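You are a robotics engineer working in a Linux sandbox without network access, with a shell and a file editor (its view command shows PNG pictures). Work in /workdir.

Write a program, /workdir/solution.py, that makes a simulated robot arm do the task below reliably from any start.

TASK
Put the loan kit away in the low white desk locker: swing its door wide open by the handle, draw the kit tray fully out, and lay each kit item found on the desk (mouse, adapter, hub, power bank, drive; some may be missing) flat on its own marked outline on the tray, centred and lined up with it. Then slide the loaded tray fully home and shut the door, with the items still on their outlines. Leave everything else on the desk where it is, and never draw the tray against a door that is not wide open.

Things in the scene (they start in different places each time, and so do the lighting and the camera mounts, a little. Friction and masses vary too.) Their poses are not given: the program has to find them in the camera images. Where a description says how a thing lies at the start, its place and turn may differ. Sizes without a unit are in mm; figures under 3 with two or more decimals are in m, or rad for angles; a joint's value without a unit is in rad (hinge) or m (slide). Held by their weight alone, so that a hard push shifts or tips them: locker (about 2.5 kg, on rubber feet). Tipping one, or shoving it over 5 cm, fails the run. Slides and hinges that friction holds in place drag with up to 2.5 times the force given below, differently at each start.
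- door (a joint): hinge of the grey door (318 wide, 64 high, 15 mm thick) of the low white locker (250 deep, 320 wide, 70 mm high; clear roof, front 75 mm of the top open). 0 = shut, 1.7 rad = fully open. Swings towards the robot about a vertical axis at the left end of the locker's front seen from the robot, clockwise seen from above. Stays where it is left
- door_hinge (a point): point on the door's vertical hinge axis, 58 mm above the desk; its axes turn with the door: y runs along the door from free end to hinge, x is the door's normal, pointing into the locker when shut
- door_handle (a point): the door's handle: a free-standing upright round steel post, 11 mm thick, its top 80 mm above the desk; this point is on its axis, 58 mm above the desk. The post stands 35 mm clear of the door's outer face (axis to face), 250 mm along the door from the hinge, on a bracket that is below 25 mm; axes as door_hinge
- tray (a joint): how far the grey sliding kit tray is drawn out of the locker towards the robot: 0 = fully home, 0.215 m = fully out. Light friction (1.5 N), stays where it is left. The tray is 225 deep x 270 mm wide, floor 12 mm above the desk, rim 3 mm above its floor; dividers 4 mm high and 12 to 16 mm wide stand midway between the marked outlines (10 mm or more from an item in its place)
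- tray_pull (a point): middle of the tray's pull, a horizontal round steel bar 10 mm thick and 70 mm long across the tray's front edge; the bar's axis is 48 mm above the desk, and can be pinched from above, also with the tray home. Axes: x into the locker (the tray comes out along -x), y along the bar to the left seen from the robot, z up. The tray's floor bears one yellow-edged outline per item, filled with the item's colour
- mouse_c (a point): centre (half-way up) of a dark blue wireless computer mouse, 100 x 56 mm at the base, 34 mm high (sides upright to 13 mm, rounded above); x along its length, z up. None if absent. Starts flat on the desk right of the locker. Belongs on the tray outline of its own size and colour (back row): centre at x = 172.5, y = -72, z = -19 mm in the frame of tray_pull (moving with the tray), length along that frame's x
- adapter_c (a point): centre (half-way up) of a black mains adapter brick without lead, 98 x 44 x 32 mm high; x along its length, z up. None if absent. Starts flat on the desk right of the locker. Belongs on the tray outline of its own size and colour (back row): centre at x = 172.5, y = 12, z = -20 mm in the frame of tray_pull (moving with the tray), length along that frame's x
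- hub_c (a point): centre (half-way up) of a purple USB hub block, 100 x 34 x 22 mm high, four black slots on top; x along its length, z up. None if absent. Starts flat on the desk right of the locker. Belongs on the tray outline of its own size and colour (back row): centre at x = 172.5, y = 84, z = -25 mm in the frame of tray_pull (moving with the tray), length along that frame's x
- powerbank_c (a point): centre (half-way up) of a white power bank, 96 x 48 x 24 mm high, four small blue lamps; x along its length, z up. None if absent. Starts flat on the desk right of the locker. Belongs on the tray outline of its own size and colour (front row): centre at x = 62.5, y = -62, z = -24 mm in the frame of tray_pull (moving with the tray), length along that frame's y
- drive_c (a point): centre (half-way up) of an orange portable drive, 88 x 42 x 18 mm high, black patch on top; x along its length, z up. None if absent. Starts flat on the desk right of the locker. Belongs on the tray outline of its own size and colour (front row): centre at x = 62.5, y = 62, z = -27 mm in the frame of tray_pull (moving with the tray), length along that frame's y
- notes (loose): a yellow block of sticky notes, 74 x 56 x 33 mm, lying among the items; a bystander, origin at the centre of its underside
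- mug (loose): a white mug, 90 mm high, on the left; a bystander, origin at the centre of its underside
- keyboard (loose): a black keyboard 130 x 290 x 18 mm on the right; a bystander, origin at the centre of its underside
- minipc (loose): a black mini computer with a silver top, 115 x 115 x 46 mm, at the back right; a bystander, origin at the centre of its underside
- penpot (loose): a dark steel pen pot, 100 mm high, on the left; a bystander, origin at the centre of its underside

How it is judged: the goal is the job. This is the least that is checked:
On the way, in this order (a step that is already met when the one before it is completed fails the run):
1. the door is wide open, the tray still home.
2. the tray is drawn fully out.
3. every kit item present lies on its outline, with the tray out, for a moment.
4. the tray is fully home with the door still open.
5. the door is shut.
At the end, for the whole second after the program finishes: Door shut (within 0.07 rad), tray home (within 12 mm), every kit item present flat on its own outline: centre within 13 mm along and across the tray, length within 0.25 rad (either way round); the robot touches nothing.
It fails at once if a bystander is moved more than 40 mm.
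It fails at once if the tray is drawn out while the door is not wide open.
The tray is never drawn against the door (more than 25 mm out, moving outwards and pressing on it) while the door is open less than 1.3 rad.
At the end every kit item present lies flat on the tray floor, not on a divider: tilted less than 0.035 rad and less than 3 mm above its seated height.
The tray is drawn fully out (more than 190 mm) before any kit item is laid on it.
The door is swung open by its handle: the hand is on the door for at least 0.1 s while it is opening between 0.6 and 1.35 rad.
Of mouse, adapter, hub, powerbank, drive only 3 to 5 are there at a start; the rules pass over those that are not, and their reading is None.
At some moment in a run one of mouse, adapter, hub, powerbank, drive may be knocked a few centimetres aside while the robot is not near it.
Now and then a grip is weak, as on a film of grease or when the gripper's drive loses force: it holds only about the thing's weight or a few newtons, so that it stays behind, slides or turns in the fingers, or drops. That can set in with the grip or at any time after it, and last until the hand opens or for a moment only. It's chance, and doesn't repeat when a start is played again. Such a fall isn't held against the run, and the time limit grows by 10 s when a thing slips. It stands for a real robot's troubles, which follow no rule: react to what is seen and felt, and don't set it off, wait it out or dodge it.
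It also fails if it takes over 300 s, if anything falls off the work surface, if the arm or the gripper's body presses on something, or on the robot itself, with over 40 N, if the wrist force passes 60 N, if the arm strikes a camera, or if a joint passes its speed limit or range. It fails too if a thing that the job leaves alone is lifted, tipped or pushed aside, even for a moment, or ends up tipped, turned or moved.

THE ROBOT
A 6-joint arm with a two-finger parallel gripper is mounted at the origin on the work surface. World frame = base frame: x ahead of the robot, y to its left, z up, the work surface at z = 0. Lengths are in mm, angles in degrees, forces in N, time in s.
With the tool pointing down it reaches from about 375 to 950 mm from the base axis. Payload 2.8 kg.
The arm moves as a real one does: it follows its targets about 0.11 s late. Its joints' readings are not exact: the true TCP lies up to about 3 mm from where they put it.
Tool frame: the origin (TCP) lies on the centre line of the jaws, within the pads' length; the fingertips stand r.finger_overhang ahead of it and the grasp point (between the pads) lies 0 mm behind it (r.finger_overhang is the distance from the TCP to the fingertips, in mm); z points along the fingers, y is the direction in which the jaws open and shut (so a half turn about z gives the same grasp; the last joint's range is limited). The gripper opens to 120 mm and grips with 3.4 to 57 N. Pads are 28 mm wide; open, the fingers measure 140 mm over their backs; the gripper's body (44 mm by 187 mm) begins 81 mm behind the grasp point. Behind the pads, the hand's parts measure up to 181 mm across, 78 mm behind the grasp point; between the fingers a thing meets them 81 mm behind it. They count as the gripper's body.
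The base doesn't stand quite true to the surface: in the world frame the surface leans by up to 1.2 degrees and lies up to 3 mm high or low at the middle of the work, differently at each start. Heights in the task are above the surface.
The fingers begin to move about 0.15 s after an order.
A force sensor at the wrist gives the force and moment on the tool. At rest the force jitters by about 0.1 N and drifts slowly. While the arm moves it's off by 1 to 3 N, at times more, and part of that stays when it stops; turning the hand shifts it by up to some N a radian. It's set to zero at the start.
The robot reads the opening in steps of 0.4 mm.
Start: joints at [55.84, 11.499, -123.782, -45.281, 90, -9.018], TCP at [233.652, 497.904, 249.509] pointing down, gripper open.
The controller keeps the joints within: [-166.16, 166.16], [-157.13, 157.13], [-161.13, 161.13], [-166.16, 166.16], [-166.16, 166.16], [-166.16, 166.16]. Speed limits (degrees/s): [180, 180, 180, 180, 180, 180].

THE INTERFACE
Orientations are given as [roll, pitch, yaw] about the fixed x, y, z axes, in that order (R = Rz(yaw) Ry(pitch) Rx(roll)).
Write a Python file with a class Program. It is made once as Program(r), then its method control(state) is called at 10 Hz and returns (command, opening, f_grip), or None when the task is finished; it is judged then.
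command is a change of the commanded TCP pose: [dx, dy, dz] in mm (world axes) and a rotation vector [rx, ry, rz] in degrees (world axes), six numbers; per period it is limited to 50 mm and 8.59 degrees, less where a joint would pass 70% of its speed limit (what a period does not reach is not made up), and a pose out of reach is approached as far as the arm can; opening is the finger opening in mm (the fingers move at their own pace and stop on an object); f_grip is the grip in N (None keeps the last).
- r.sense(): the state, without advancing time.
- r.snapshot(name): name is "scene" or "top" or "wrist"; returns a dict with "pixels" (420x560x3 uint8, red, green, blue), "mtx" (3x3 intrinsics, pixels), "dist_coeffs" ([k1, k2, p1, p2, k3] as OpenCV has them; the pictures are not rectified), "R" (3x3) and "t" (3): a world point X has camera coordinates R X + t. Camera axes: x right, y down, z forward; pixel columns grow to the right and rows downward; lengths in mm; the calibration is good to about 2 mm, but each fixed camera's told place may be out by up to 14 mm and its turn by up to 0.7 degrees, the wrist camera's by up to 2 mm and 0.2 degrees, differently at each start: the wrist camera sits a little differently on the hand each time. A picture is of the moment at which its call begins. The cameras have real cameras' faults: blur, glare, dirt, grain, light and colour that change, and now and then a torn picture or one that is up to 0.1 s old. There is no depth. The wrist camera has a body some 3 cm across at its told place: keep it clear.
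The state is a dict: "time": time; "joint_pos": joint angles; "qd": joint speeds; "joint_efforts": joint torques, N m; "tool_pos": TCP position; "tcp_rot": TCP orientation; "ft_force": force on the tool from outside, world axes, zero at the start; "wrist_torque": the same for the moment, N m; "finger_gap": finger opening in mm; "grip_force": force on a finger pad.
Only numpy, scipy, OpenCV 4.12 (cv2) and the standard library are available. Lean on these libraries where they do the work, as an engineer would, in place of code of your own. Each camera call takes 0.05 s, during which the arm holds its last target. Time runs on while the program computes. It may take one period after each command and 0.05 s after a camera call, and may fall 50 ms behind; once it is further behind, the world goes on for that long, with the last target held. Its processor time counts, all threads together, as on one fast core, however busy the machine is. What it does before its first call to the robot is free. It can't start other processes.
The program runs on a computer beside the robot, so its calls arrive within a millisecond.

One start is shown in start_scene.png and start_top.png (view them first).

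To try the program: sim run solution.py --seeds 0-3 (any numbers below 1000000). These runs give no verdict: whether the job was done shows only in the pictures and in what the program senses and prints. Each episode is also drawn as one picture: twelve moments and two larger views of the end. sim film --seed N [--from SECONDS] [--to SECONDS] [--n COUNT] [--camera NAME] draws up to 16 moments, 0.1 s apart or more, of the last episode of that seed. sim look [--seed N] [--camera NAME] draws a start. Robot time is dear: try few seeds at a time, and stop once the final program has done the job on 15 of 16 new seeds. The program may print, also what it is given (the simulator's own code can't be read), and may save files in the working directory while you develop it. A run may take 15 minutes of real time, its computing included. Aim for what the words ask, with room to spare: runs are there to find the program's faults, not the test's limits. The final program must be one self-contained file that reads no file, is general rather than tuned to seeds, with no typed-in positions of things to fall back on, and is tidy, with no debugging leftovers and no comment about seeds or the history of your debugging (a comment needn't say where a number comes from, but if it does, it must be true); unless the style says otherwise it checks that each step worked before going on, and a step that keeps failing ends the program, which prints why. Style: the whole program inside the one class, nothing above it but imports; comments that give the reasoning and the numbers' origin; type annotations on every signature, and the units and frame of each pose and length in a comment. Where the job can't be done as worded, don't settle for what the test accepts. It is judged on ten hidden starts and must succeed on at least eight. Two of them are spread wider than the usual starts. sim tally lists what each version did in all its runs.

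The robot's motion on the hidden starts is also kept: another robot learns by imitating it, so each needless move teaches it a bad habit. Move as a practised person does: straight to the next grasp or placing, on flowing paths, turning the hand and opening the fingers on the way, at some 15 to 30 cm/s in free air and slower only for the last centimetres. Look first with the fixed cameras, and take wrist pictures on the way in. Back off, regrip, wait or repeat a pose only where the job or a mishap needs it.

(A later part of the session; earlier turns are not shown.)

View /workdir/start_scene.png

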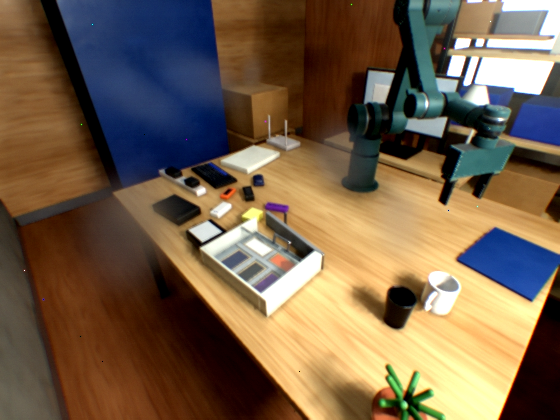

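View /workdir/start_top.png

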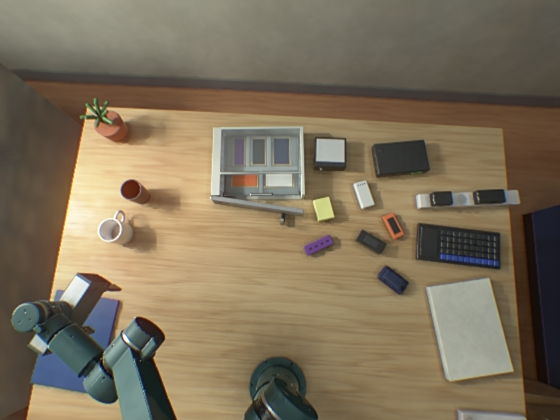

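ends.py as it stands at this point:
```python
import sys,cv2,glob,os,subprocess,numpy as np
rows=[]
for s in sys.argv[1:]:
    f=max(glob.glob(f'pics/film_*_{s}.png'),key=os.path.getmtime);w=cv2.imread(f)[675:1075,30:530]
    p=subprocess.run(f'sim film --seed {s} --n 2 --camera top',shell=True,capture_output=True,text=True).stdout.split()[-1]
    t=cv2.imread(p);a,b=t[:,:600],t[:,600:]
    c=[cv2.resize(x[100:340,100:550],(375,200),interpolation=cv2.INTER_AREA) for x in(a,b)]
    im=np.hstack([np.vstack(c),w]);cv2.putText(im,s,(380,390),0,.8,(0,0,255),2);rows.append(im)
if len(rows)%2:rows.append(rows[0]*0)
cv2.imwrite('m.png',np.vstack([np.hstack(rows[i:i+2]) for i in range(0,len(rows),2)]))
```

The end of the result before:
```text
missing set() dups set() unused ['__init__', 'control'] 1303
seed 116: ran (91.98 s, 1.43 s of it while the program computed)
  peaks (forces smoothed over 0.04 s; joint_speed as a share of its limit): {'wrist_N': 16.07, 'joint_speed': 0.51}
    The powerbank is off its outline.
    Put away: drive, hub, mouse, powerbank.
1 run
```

```bash
cd /workdir && cp $(sim film --seed 116 --from 46 --to 76 --n 16 --camera wrist | awk '{print $2}') m1.png; sim run solution.py --seeds 117-119 | grep -v -E "drawn,|printed"; python3 ends.py 116 117 118 119
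```

View /workdir/m1.png

View /workdir/m.png

```text
seed 117: ran (54.11 s, 0.91 s of it while the program computed)
  peaks (forces smoothed over 0.04 s; joint_speed as a share of its limit): {'wrist_N': 16.67, 'joint_speed': 0.54}
    Put away: drive, hub, mouse.
seed 118: ran (52.13 s, 0.92 s of it while the program computed)
  peaks (forces smoothed over 0.04 s; joint_speed as a share of its limit): {'wrist_N': 11.98, 'joint_speed': 0.44}
    The hub is off its outline.
    Put away: adapter, hub, powerbank.
seed 119: ran (70.39 s, 0.79 s of it while the program computed)
  peaks (forces smoothed over 0.04 s; joint_speed as a share of its limit): {'wrist_N': 12.12, 'joint_speed': 0.53}
    The powerbank slipped from the fingers.
    The hub is off its outline.
    Put away: adapter, hub, mouse, powerbank.
3 run
```

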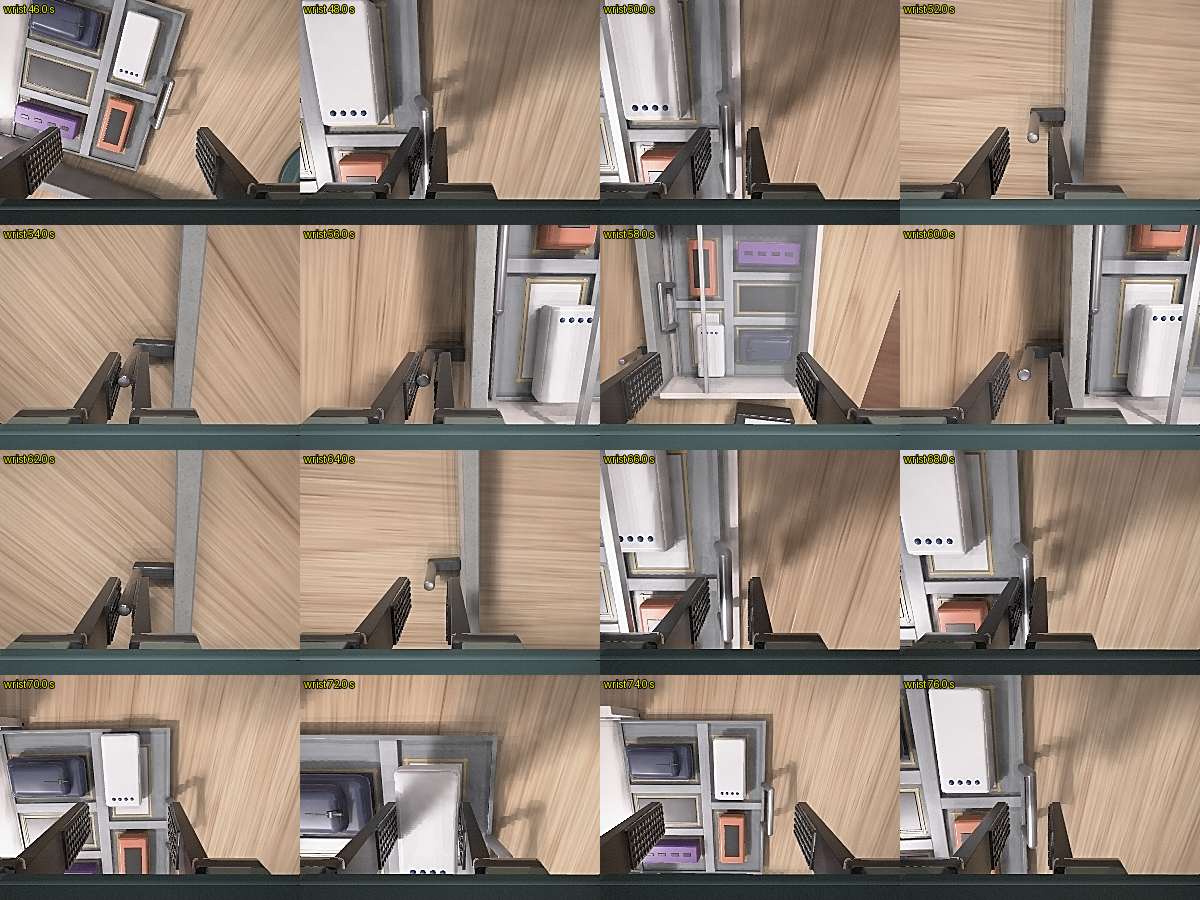

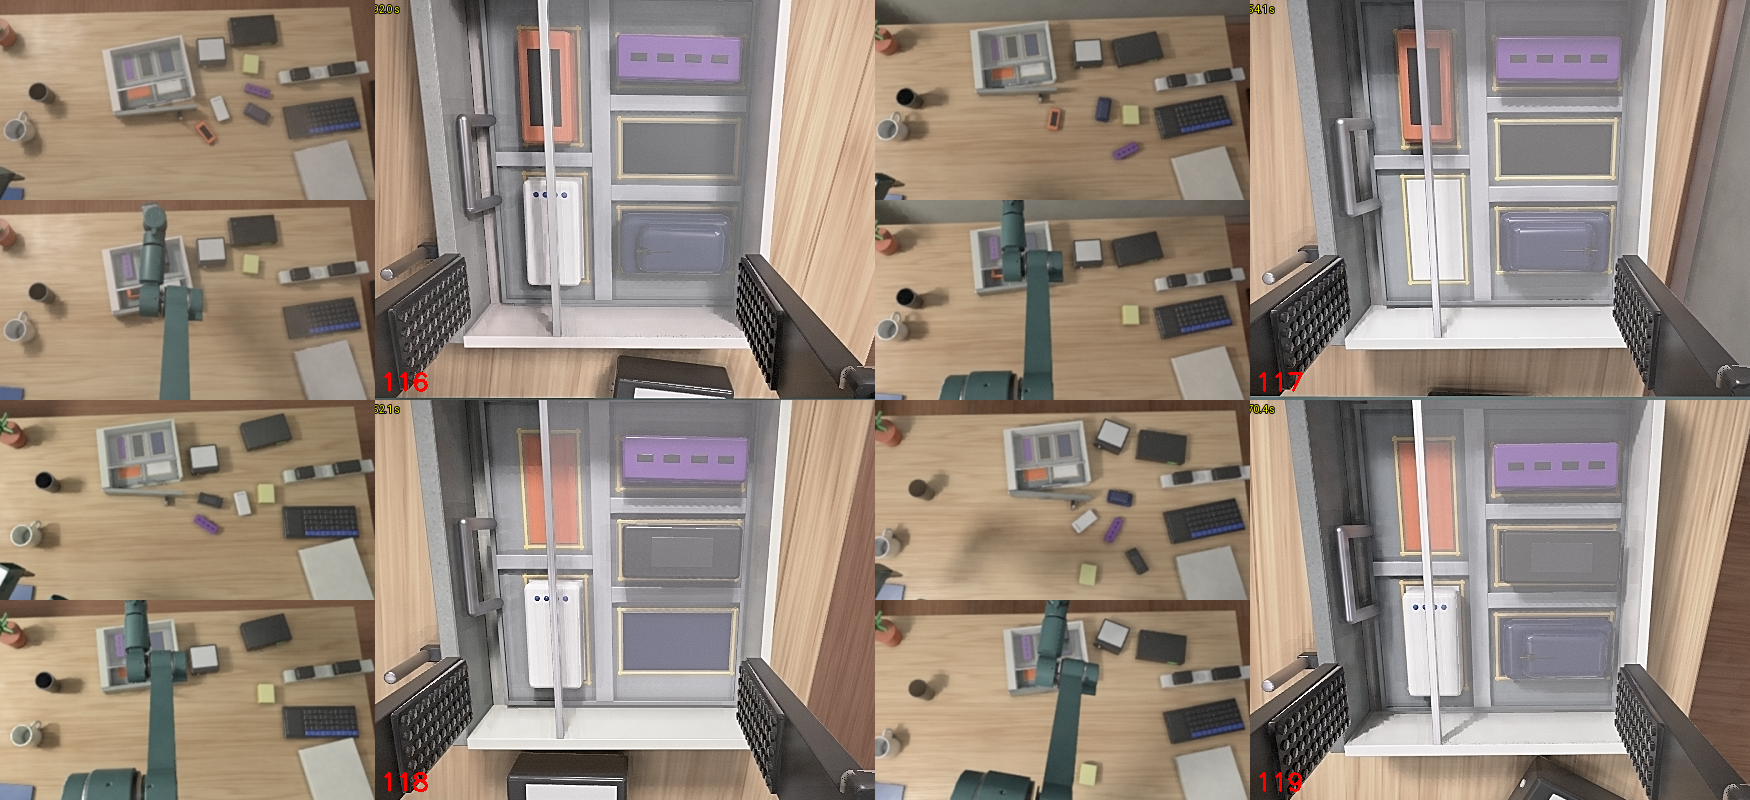

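```bash
cd /workdir && sim run solution.py --seeds 120-123 | grep -v -E "drawn,|printed"; python3 ends.py 120 121 122 123
```

View /workdir/m.png

```text
seed 120: ran (51.15 s, 1.05 s of it while the program computed)
  peaks (forces smoothed over 0.04 s; joint_speed as a share of its limit): {'wrist_N': 14.1, 'joint_speed': 0.53}
    The powerbank slipped from the fingers.
    Put away: adapter, mouse, powerbank.
seed 121: ran (55.34 s, 0.84 s of it while the program computed)
  peaks (forces smoothed over 0.04 s; joint_speed as a share of its limit): {'wrist_N': 15.16, 'joint_speed': 0.53}
    The adapter slipped from the fingers.
    The hub slipped from the fingers.
    Put away: adapter, hub, mouse.
seed 122: ran (63.35 s, 1.1 s of it while the program computed)
  peaks (forces smoothed over 0.04 s; joint_speed as a share of its limit): {'wrist_N': 13.27, 'joint_speed': 0.46}
    The drive is off its outline.
    Put away: drive, hub, mouse, powerbank.
seed 123: ran (56.06 s, 0.76 s of it while the program computed)
  peaks (forces smoothed over 0.04 s; joint_speed as a share of its limit): {'wrist_N': 11.7, 'joint_speed': 0.49}
    Put away: adapter, hub, mouse, powerbank.
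4 run
```

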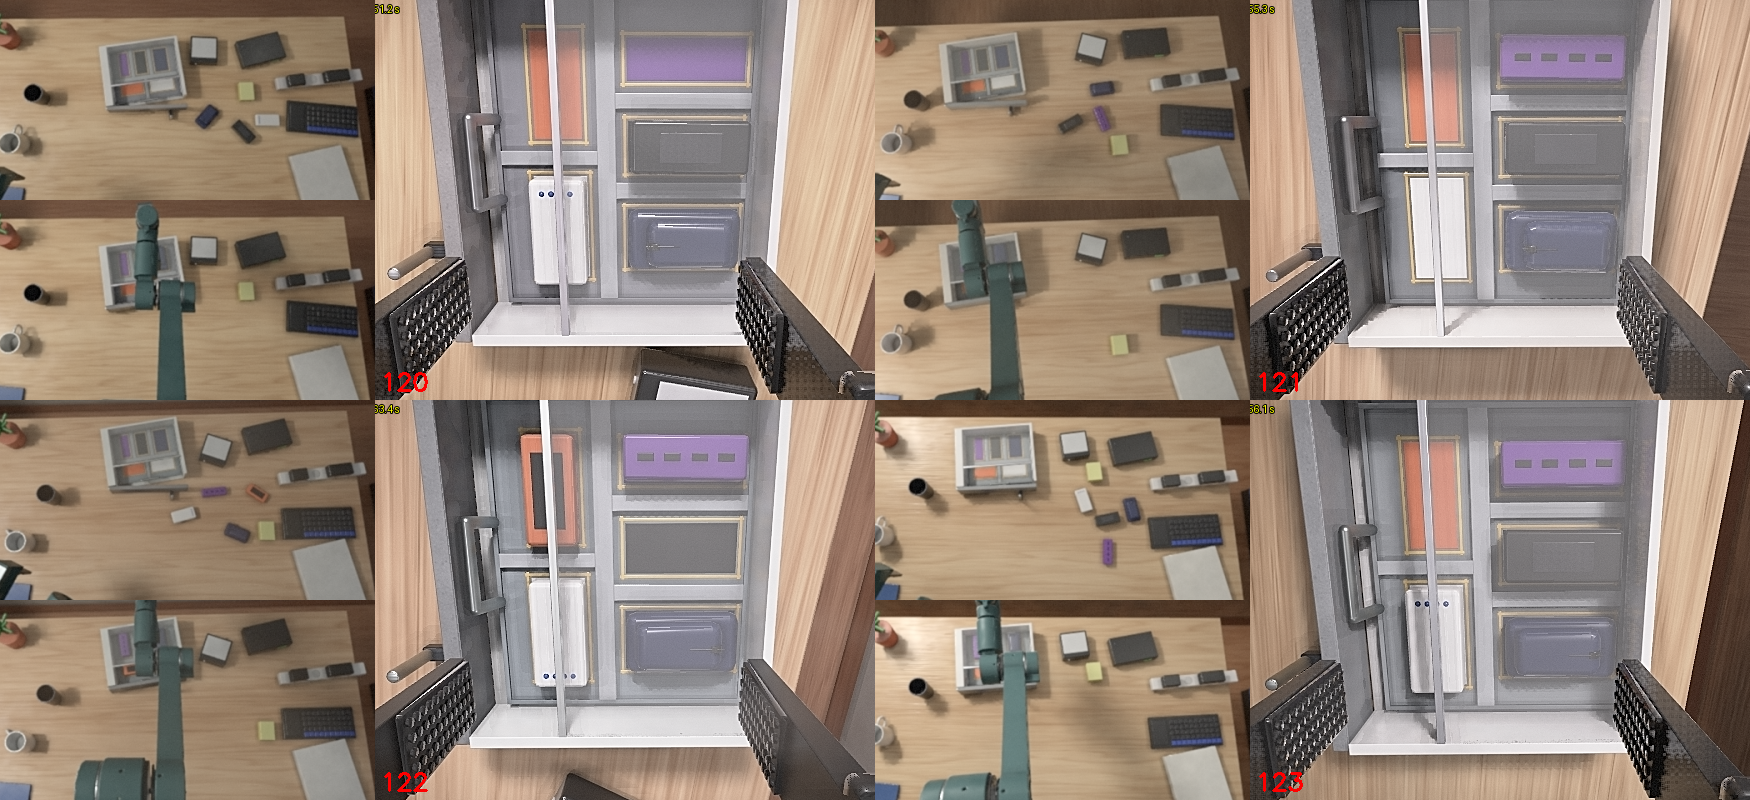

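```bash
cd /workdir && sim run solution.py --seeds 124-127 | grep -v -E "drawn,|printed"; python3 ends.py 124 125 126 127
```

View /workdir/m.png

```text
seed 124: ran (51.23 s, 0.98 s of it while the program computed)
  peaks (forces smoothed over 0.04 s; joint_speed as a share of its limit): {'wrist_N': 12.27, 'joint_speed': 0.51}
    The drive is off its outline.
    Put away: drive, hub, mouse.
seed 125: ran (62.9 s, 0.75 s of it while the program computed)
  peaks (forces smoothed over 0.04 s; joint_speed as a share of its limit): {'wrist_N': 12.34, 'joint_speed': 0.5}
    Put away: adapter, drive, hub, mouse, powerbank.
seed 126: ran (57.18 s, 0.68 s of it while the program computed)
  peaks (forces smoothed over 0.04 s; joint_speed as a share of its limit): {'wrist_N': 13.53, 'joint_speed': 0.52}
    The drive is off its outline.
    Put away: adapter, drive, hub, mouse.
seed 127: ran (52.93 s, 0.83 s of it while the program computed)
  peaks (forces smoothed over 0.04 s; joint_speed as a share of its limit): {'wrist_N': 15.85, 'joint_speed': 0.45}
    Put away: drive, hub, powerbank.
4 run
```

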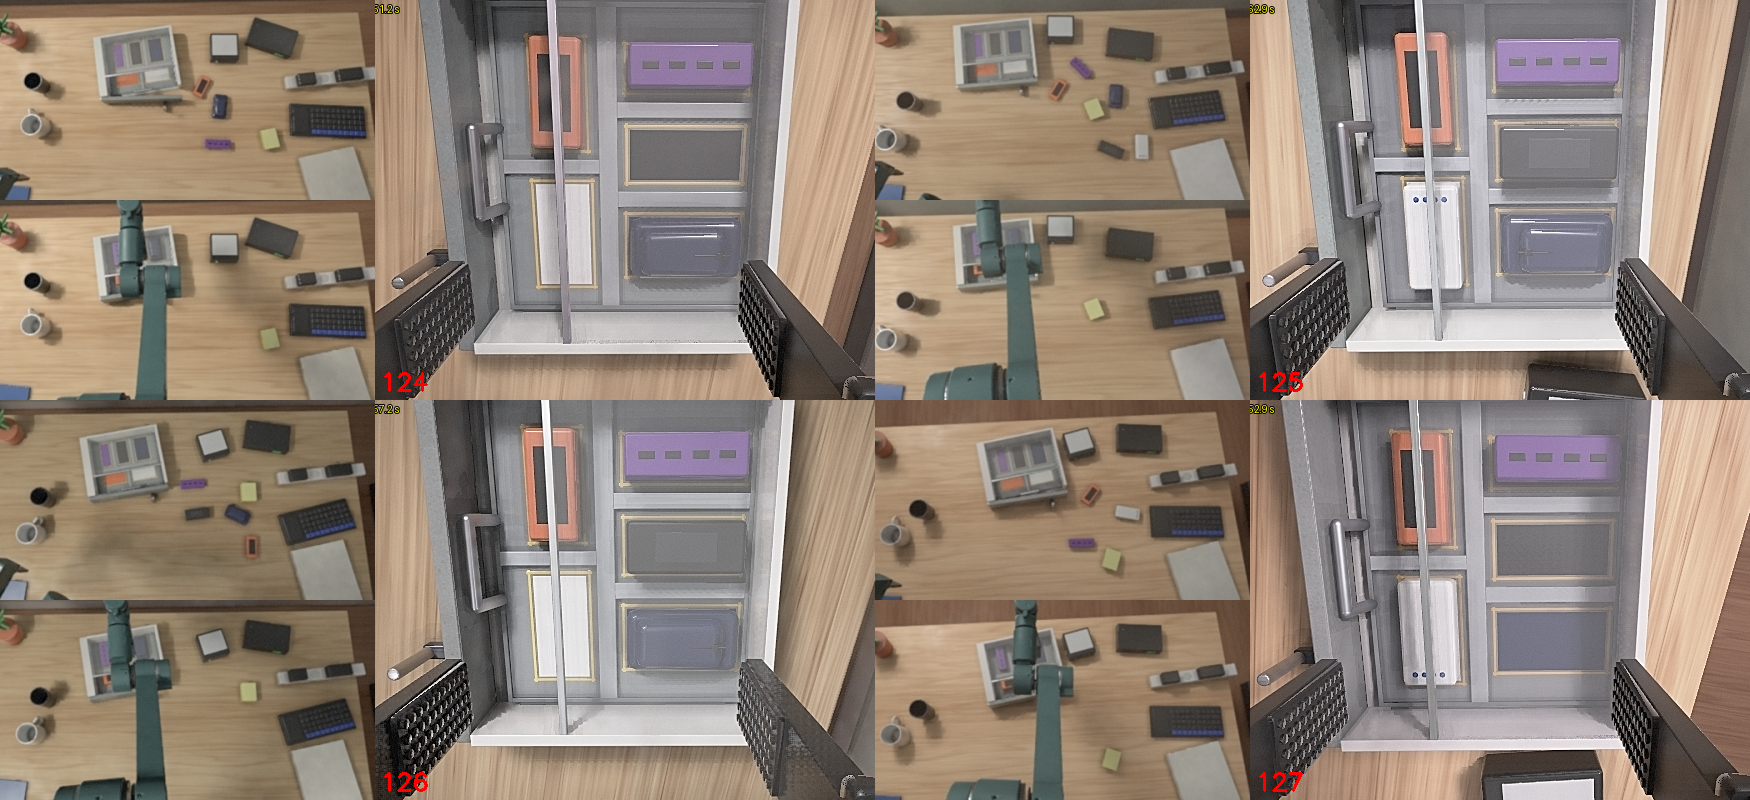

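```bash
cd /workdir && f(){ sim film --seed $1 --from $2 --to $3 --n 12 --camera wrist | awk '{print $2}'; }; python3 -c "
import cv2,sys,numpy as np
cv2.imwrite('m1.png',np.vstack([cv2.imread(p) for p in sys.argv[1:]]))" $(f 124 24 38) $(f 126 31 44) $(f 122 36 50); sim run solution.py --seeds 128-131 | grep -v -E "drawn,|printed"; python3 ends.py 128 129 130 131
```

View /workdir/m.png

View /workdir/m1.png

```text
seed 128: ran (46.6 s, 0.95 s of it while the program computed)
  peaks (forces smoothed over 0.04 s; joint_speed as a share of its limit): {'wrist_N': 17.42, 'joint_speed': 0.46}
    Put away: adapter, drive, hub.
seed 129: ran (50.67 s, 0.97 s of it while the program computed)
  peaks (forces smoothed over 0.04 s; joint_speed as a share of its limit): {'wrist_N': 12.65, 'joint_speed': 0.43}
    Put away: drive, mouse, powerbank.
seed 130: ran (66.77 s, 1.17 s of it while the program computed)
  peaks (forces smoothed over 0.04 s; joint_speed as a share of its limit): {'wrist_N': 15.19, 'joint_speed': 0.55}
    The mouse is off its outline.
    Put away: drive, hub, mouse, powerbank.
seed 131: ran (57.08 s, 0.88 s of it while the program computed)
  peaks (forces smoothed over 0.04 s; joint_speed as a share of its limit): {'wrist_N': 19.72, 'joint_speed': 0.52}
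    The door did not follow the hand.
    The door did not follow the hand.
    The door did not follow the hand.
    Put away: drive, hub, powerbank.
4 run
```

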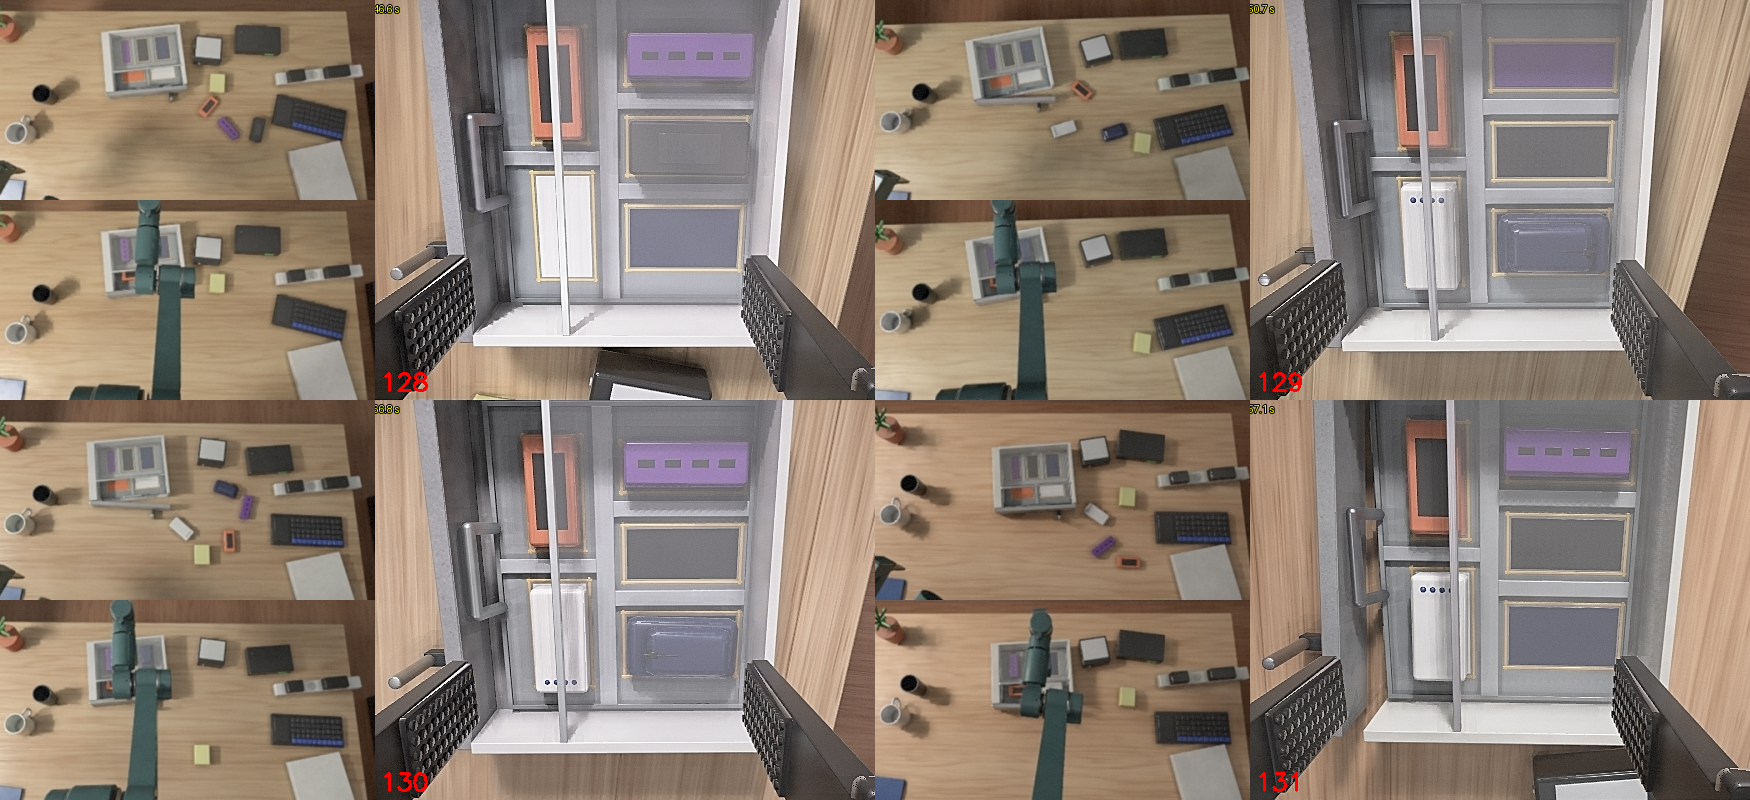

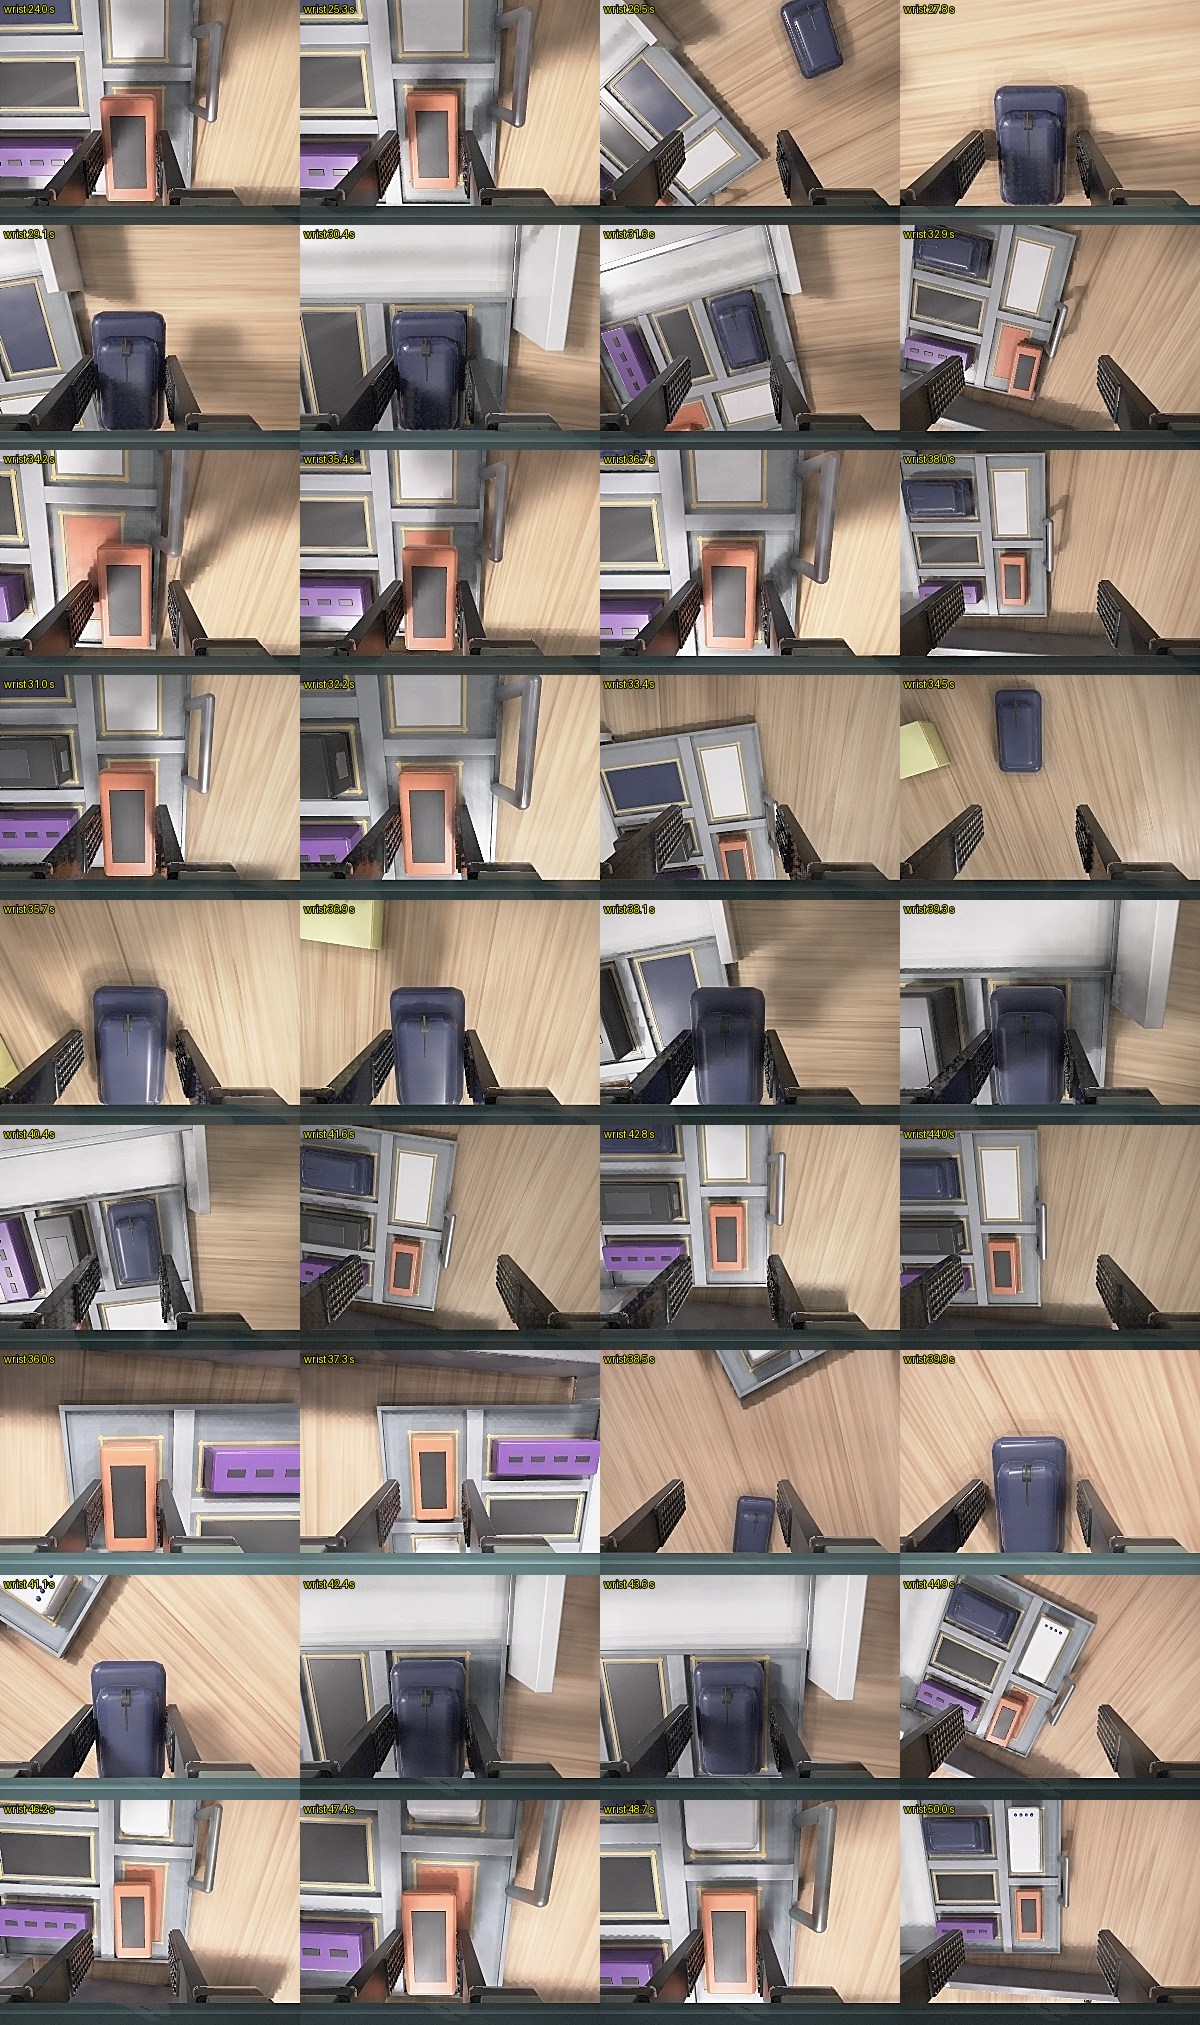

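```bash
cd /workdir && f(){ sim film --seed 131 --from $1 --to $2 --n $4 --camera $3 | awk '{print $2}'; }; cp $(f 33 57 wrist 16) m1.png; cp $(f 2 14 wrist 16) m2.png; cp $(f 0 57 top 4) m.png
```

View /workdir/m1.png

View /workdir/m2.png

View /workdir/m.png

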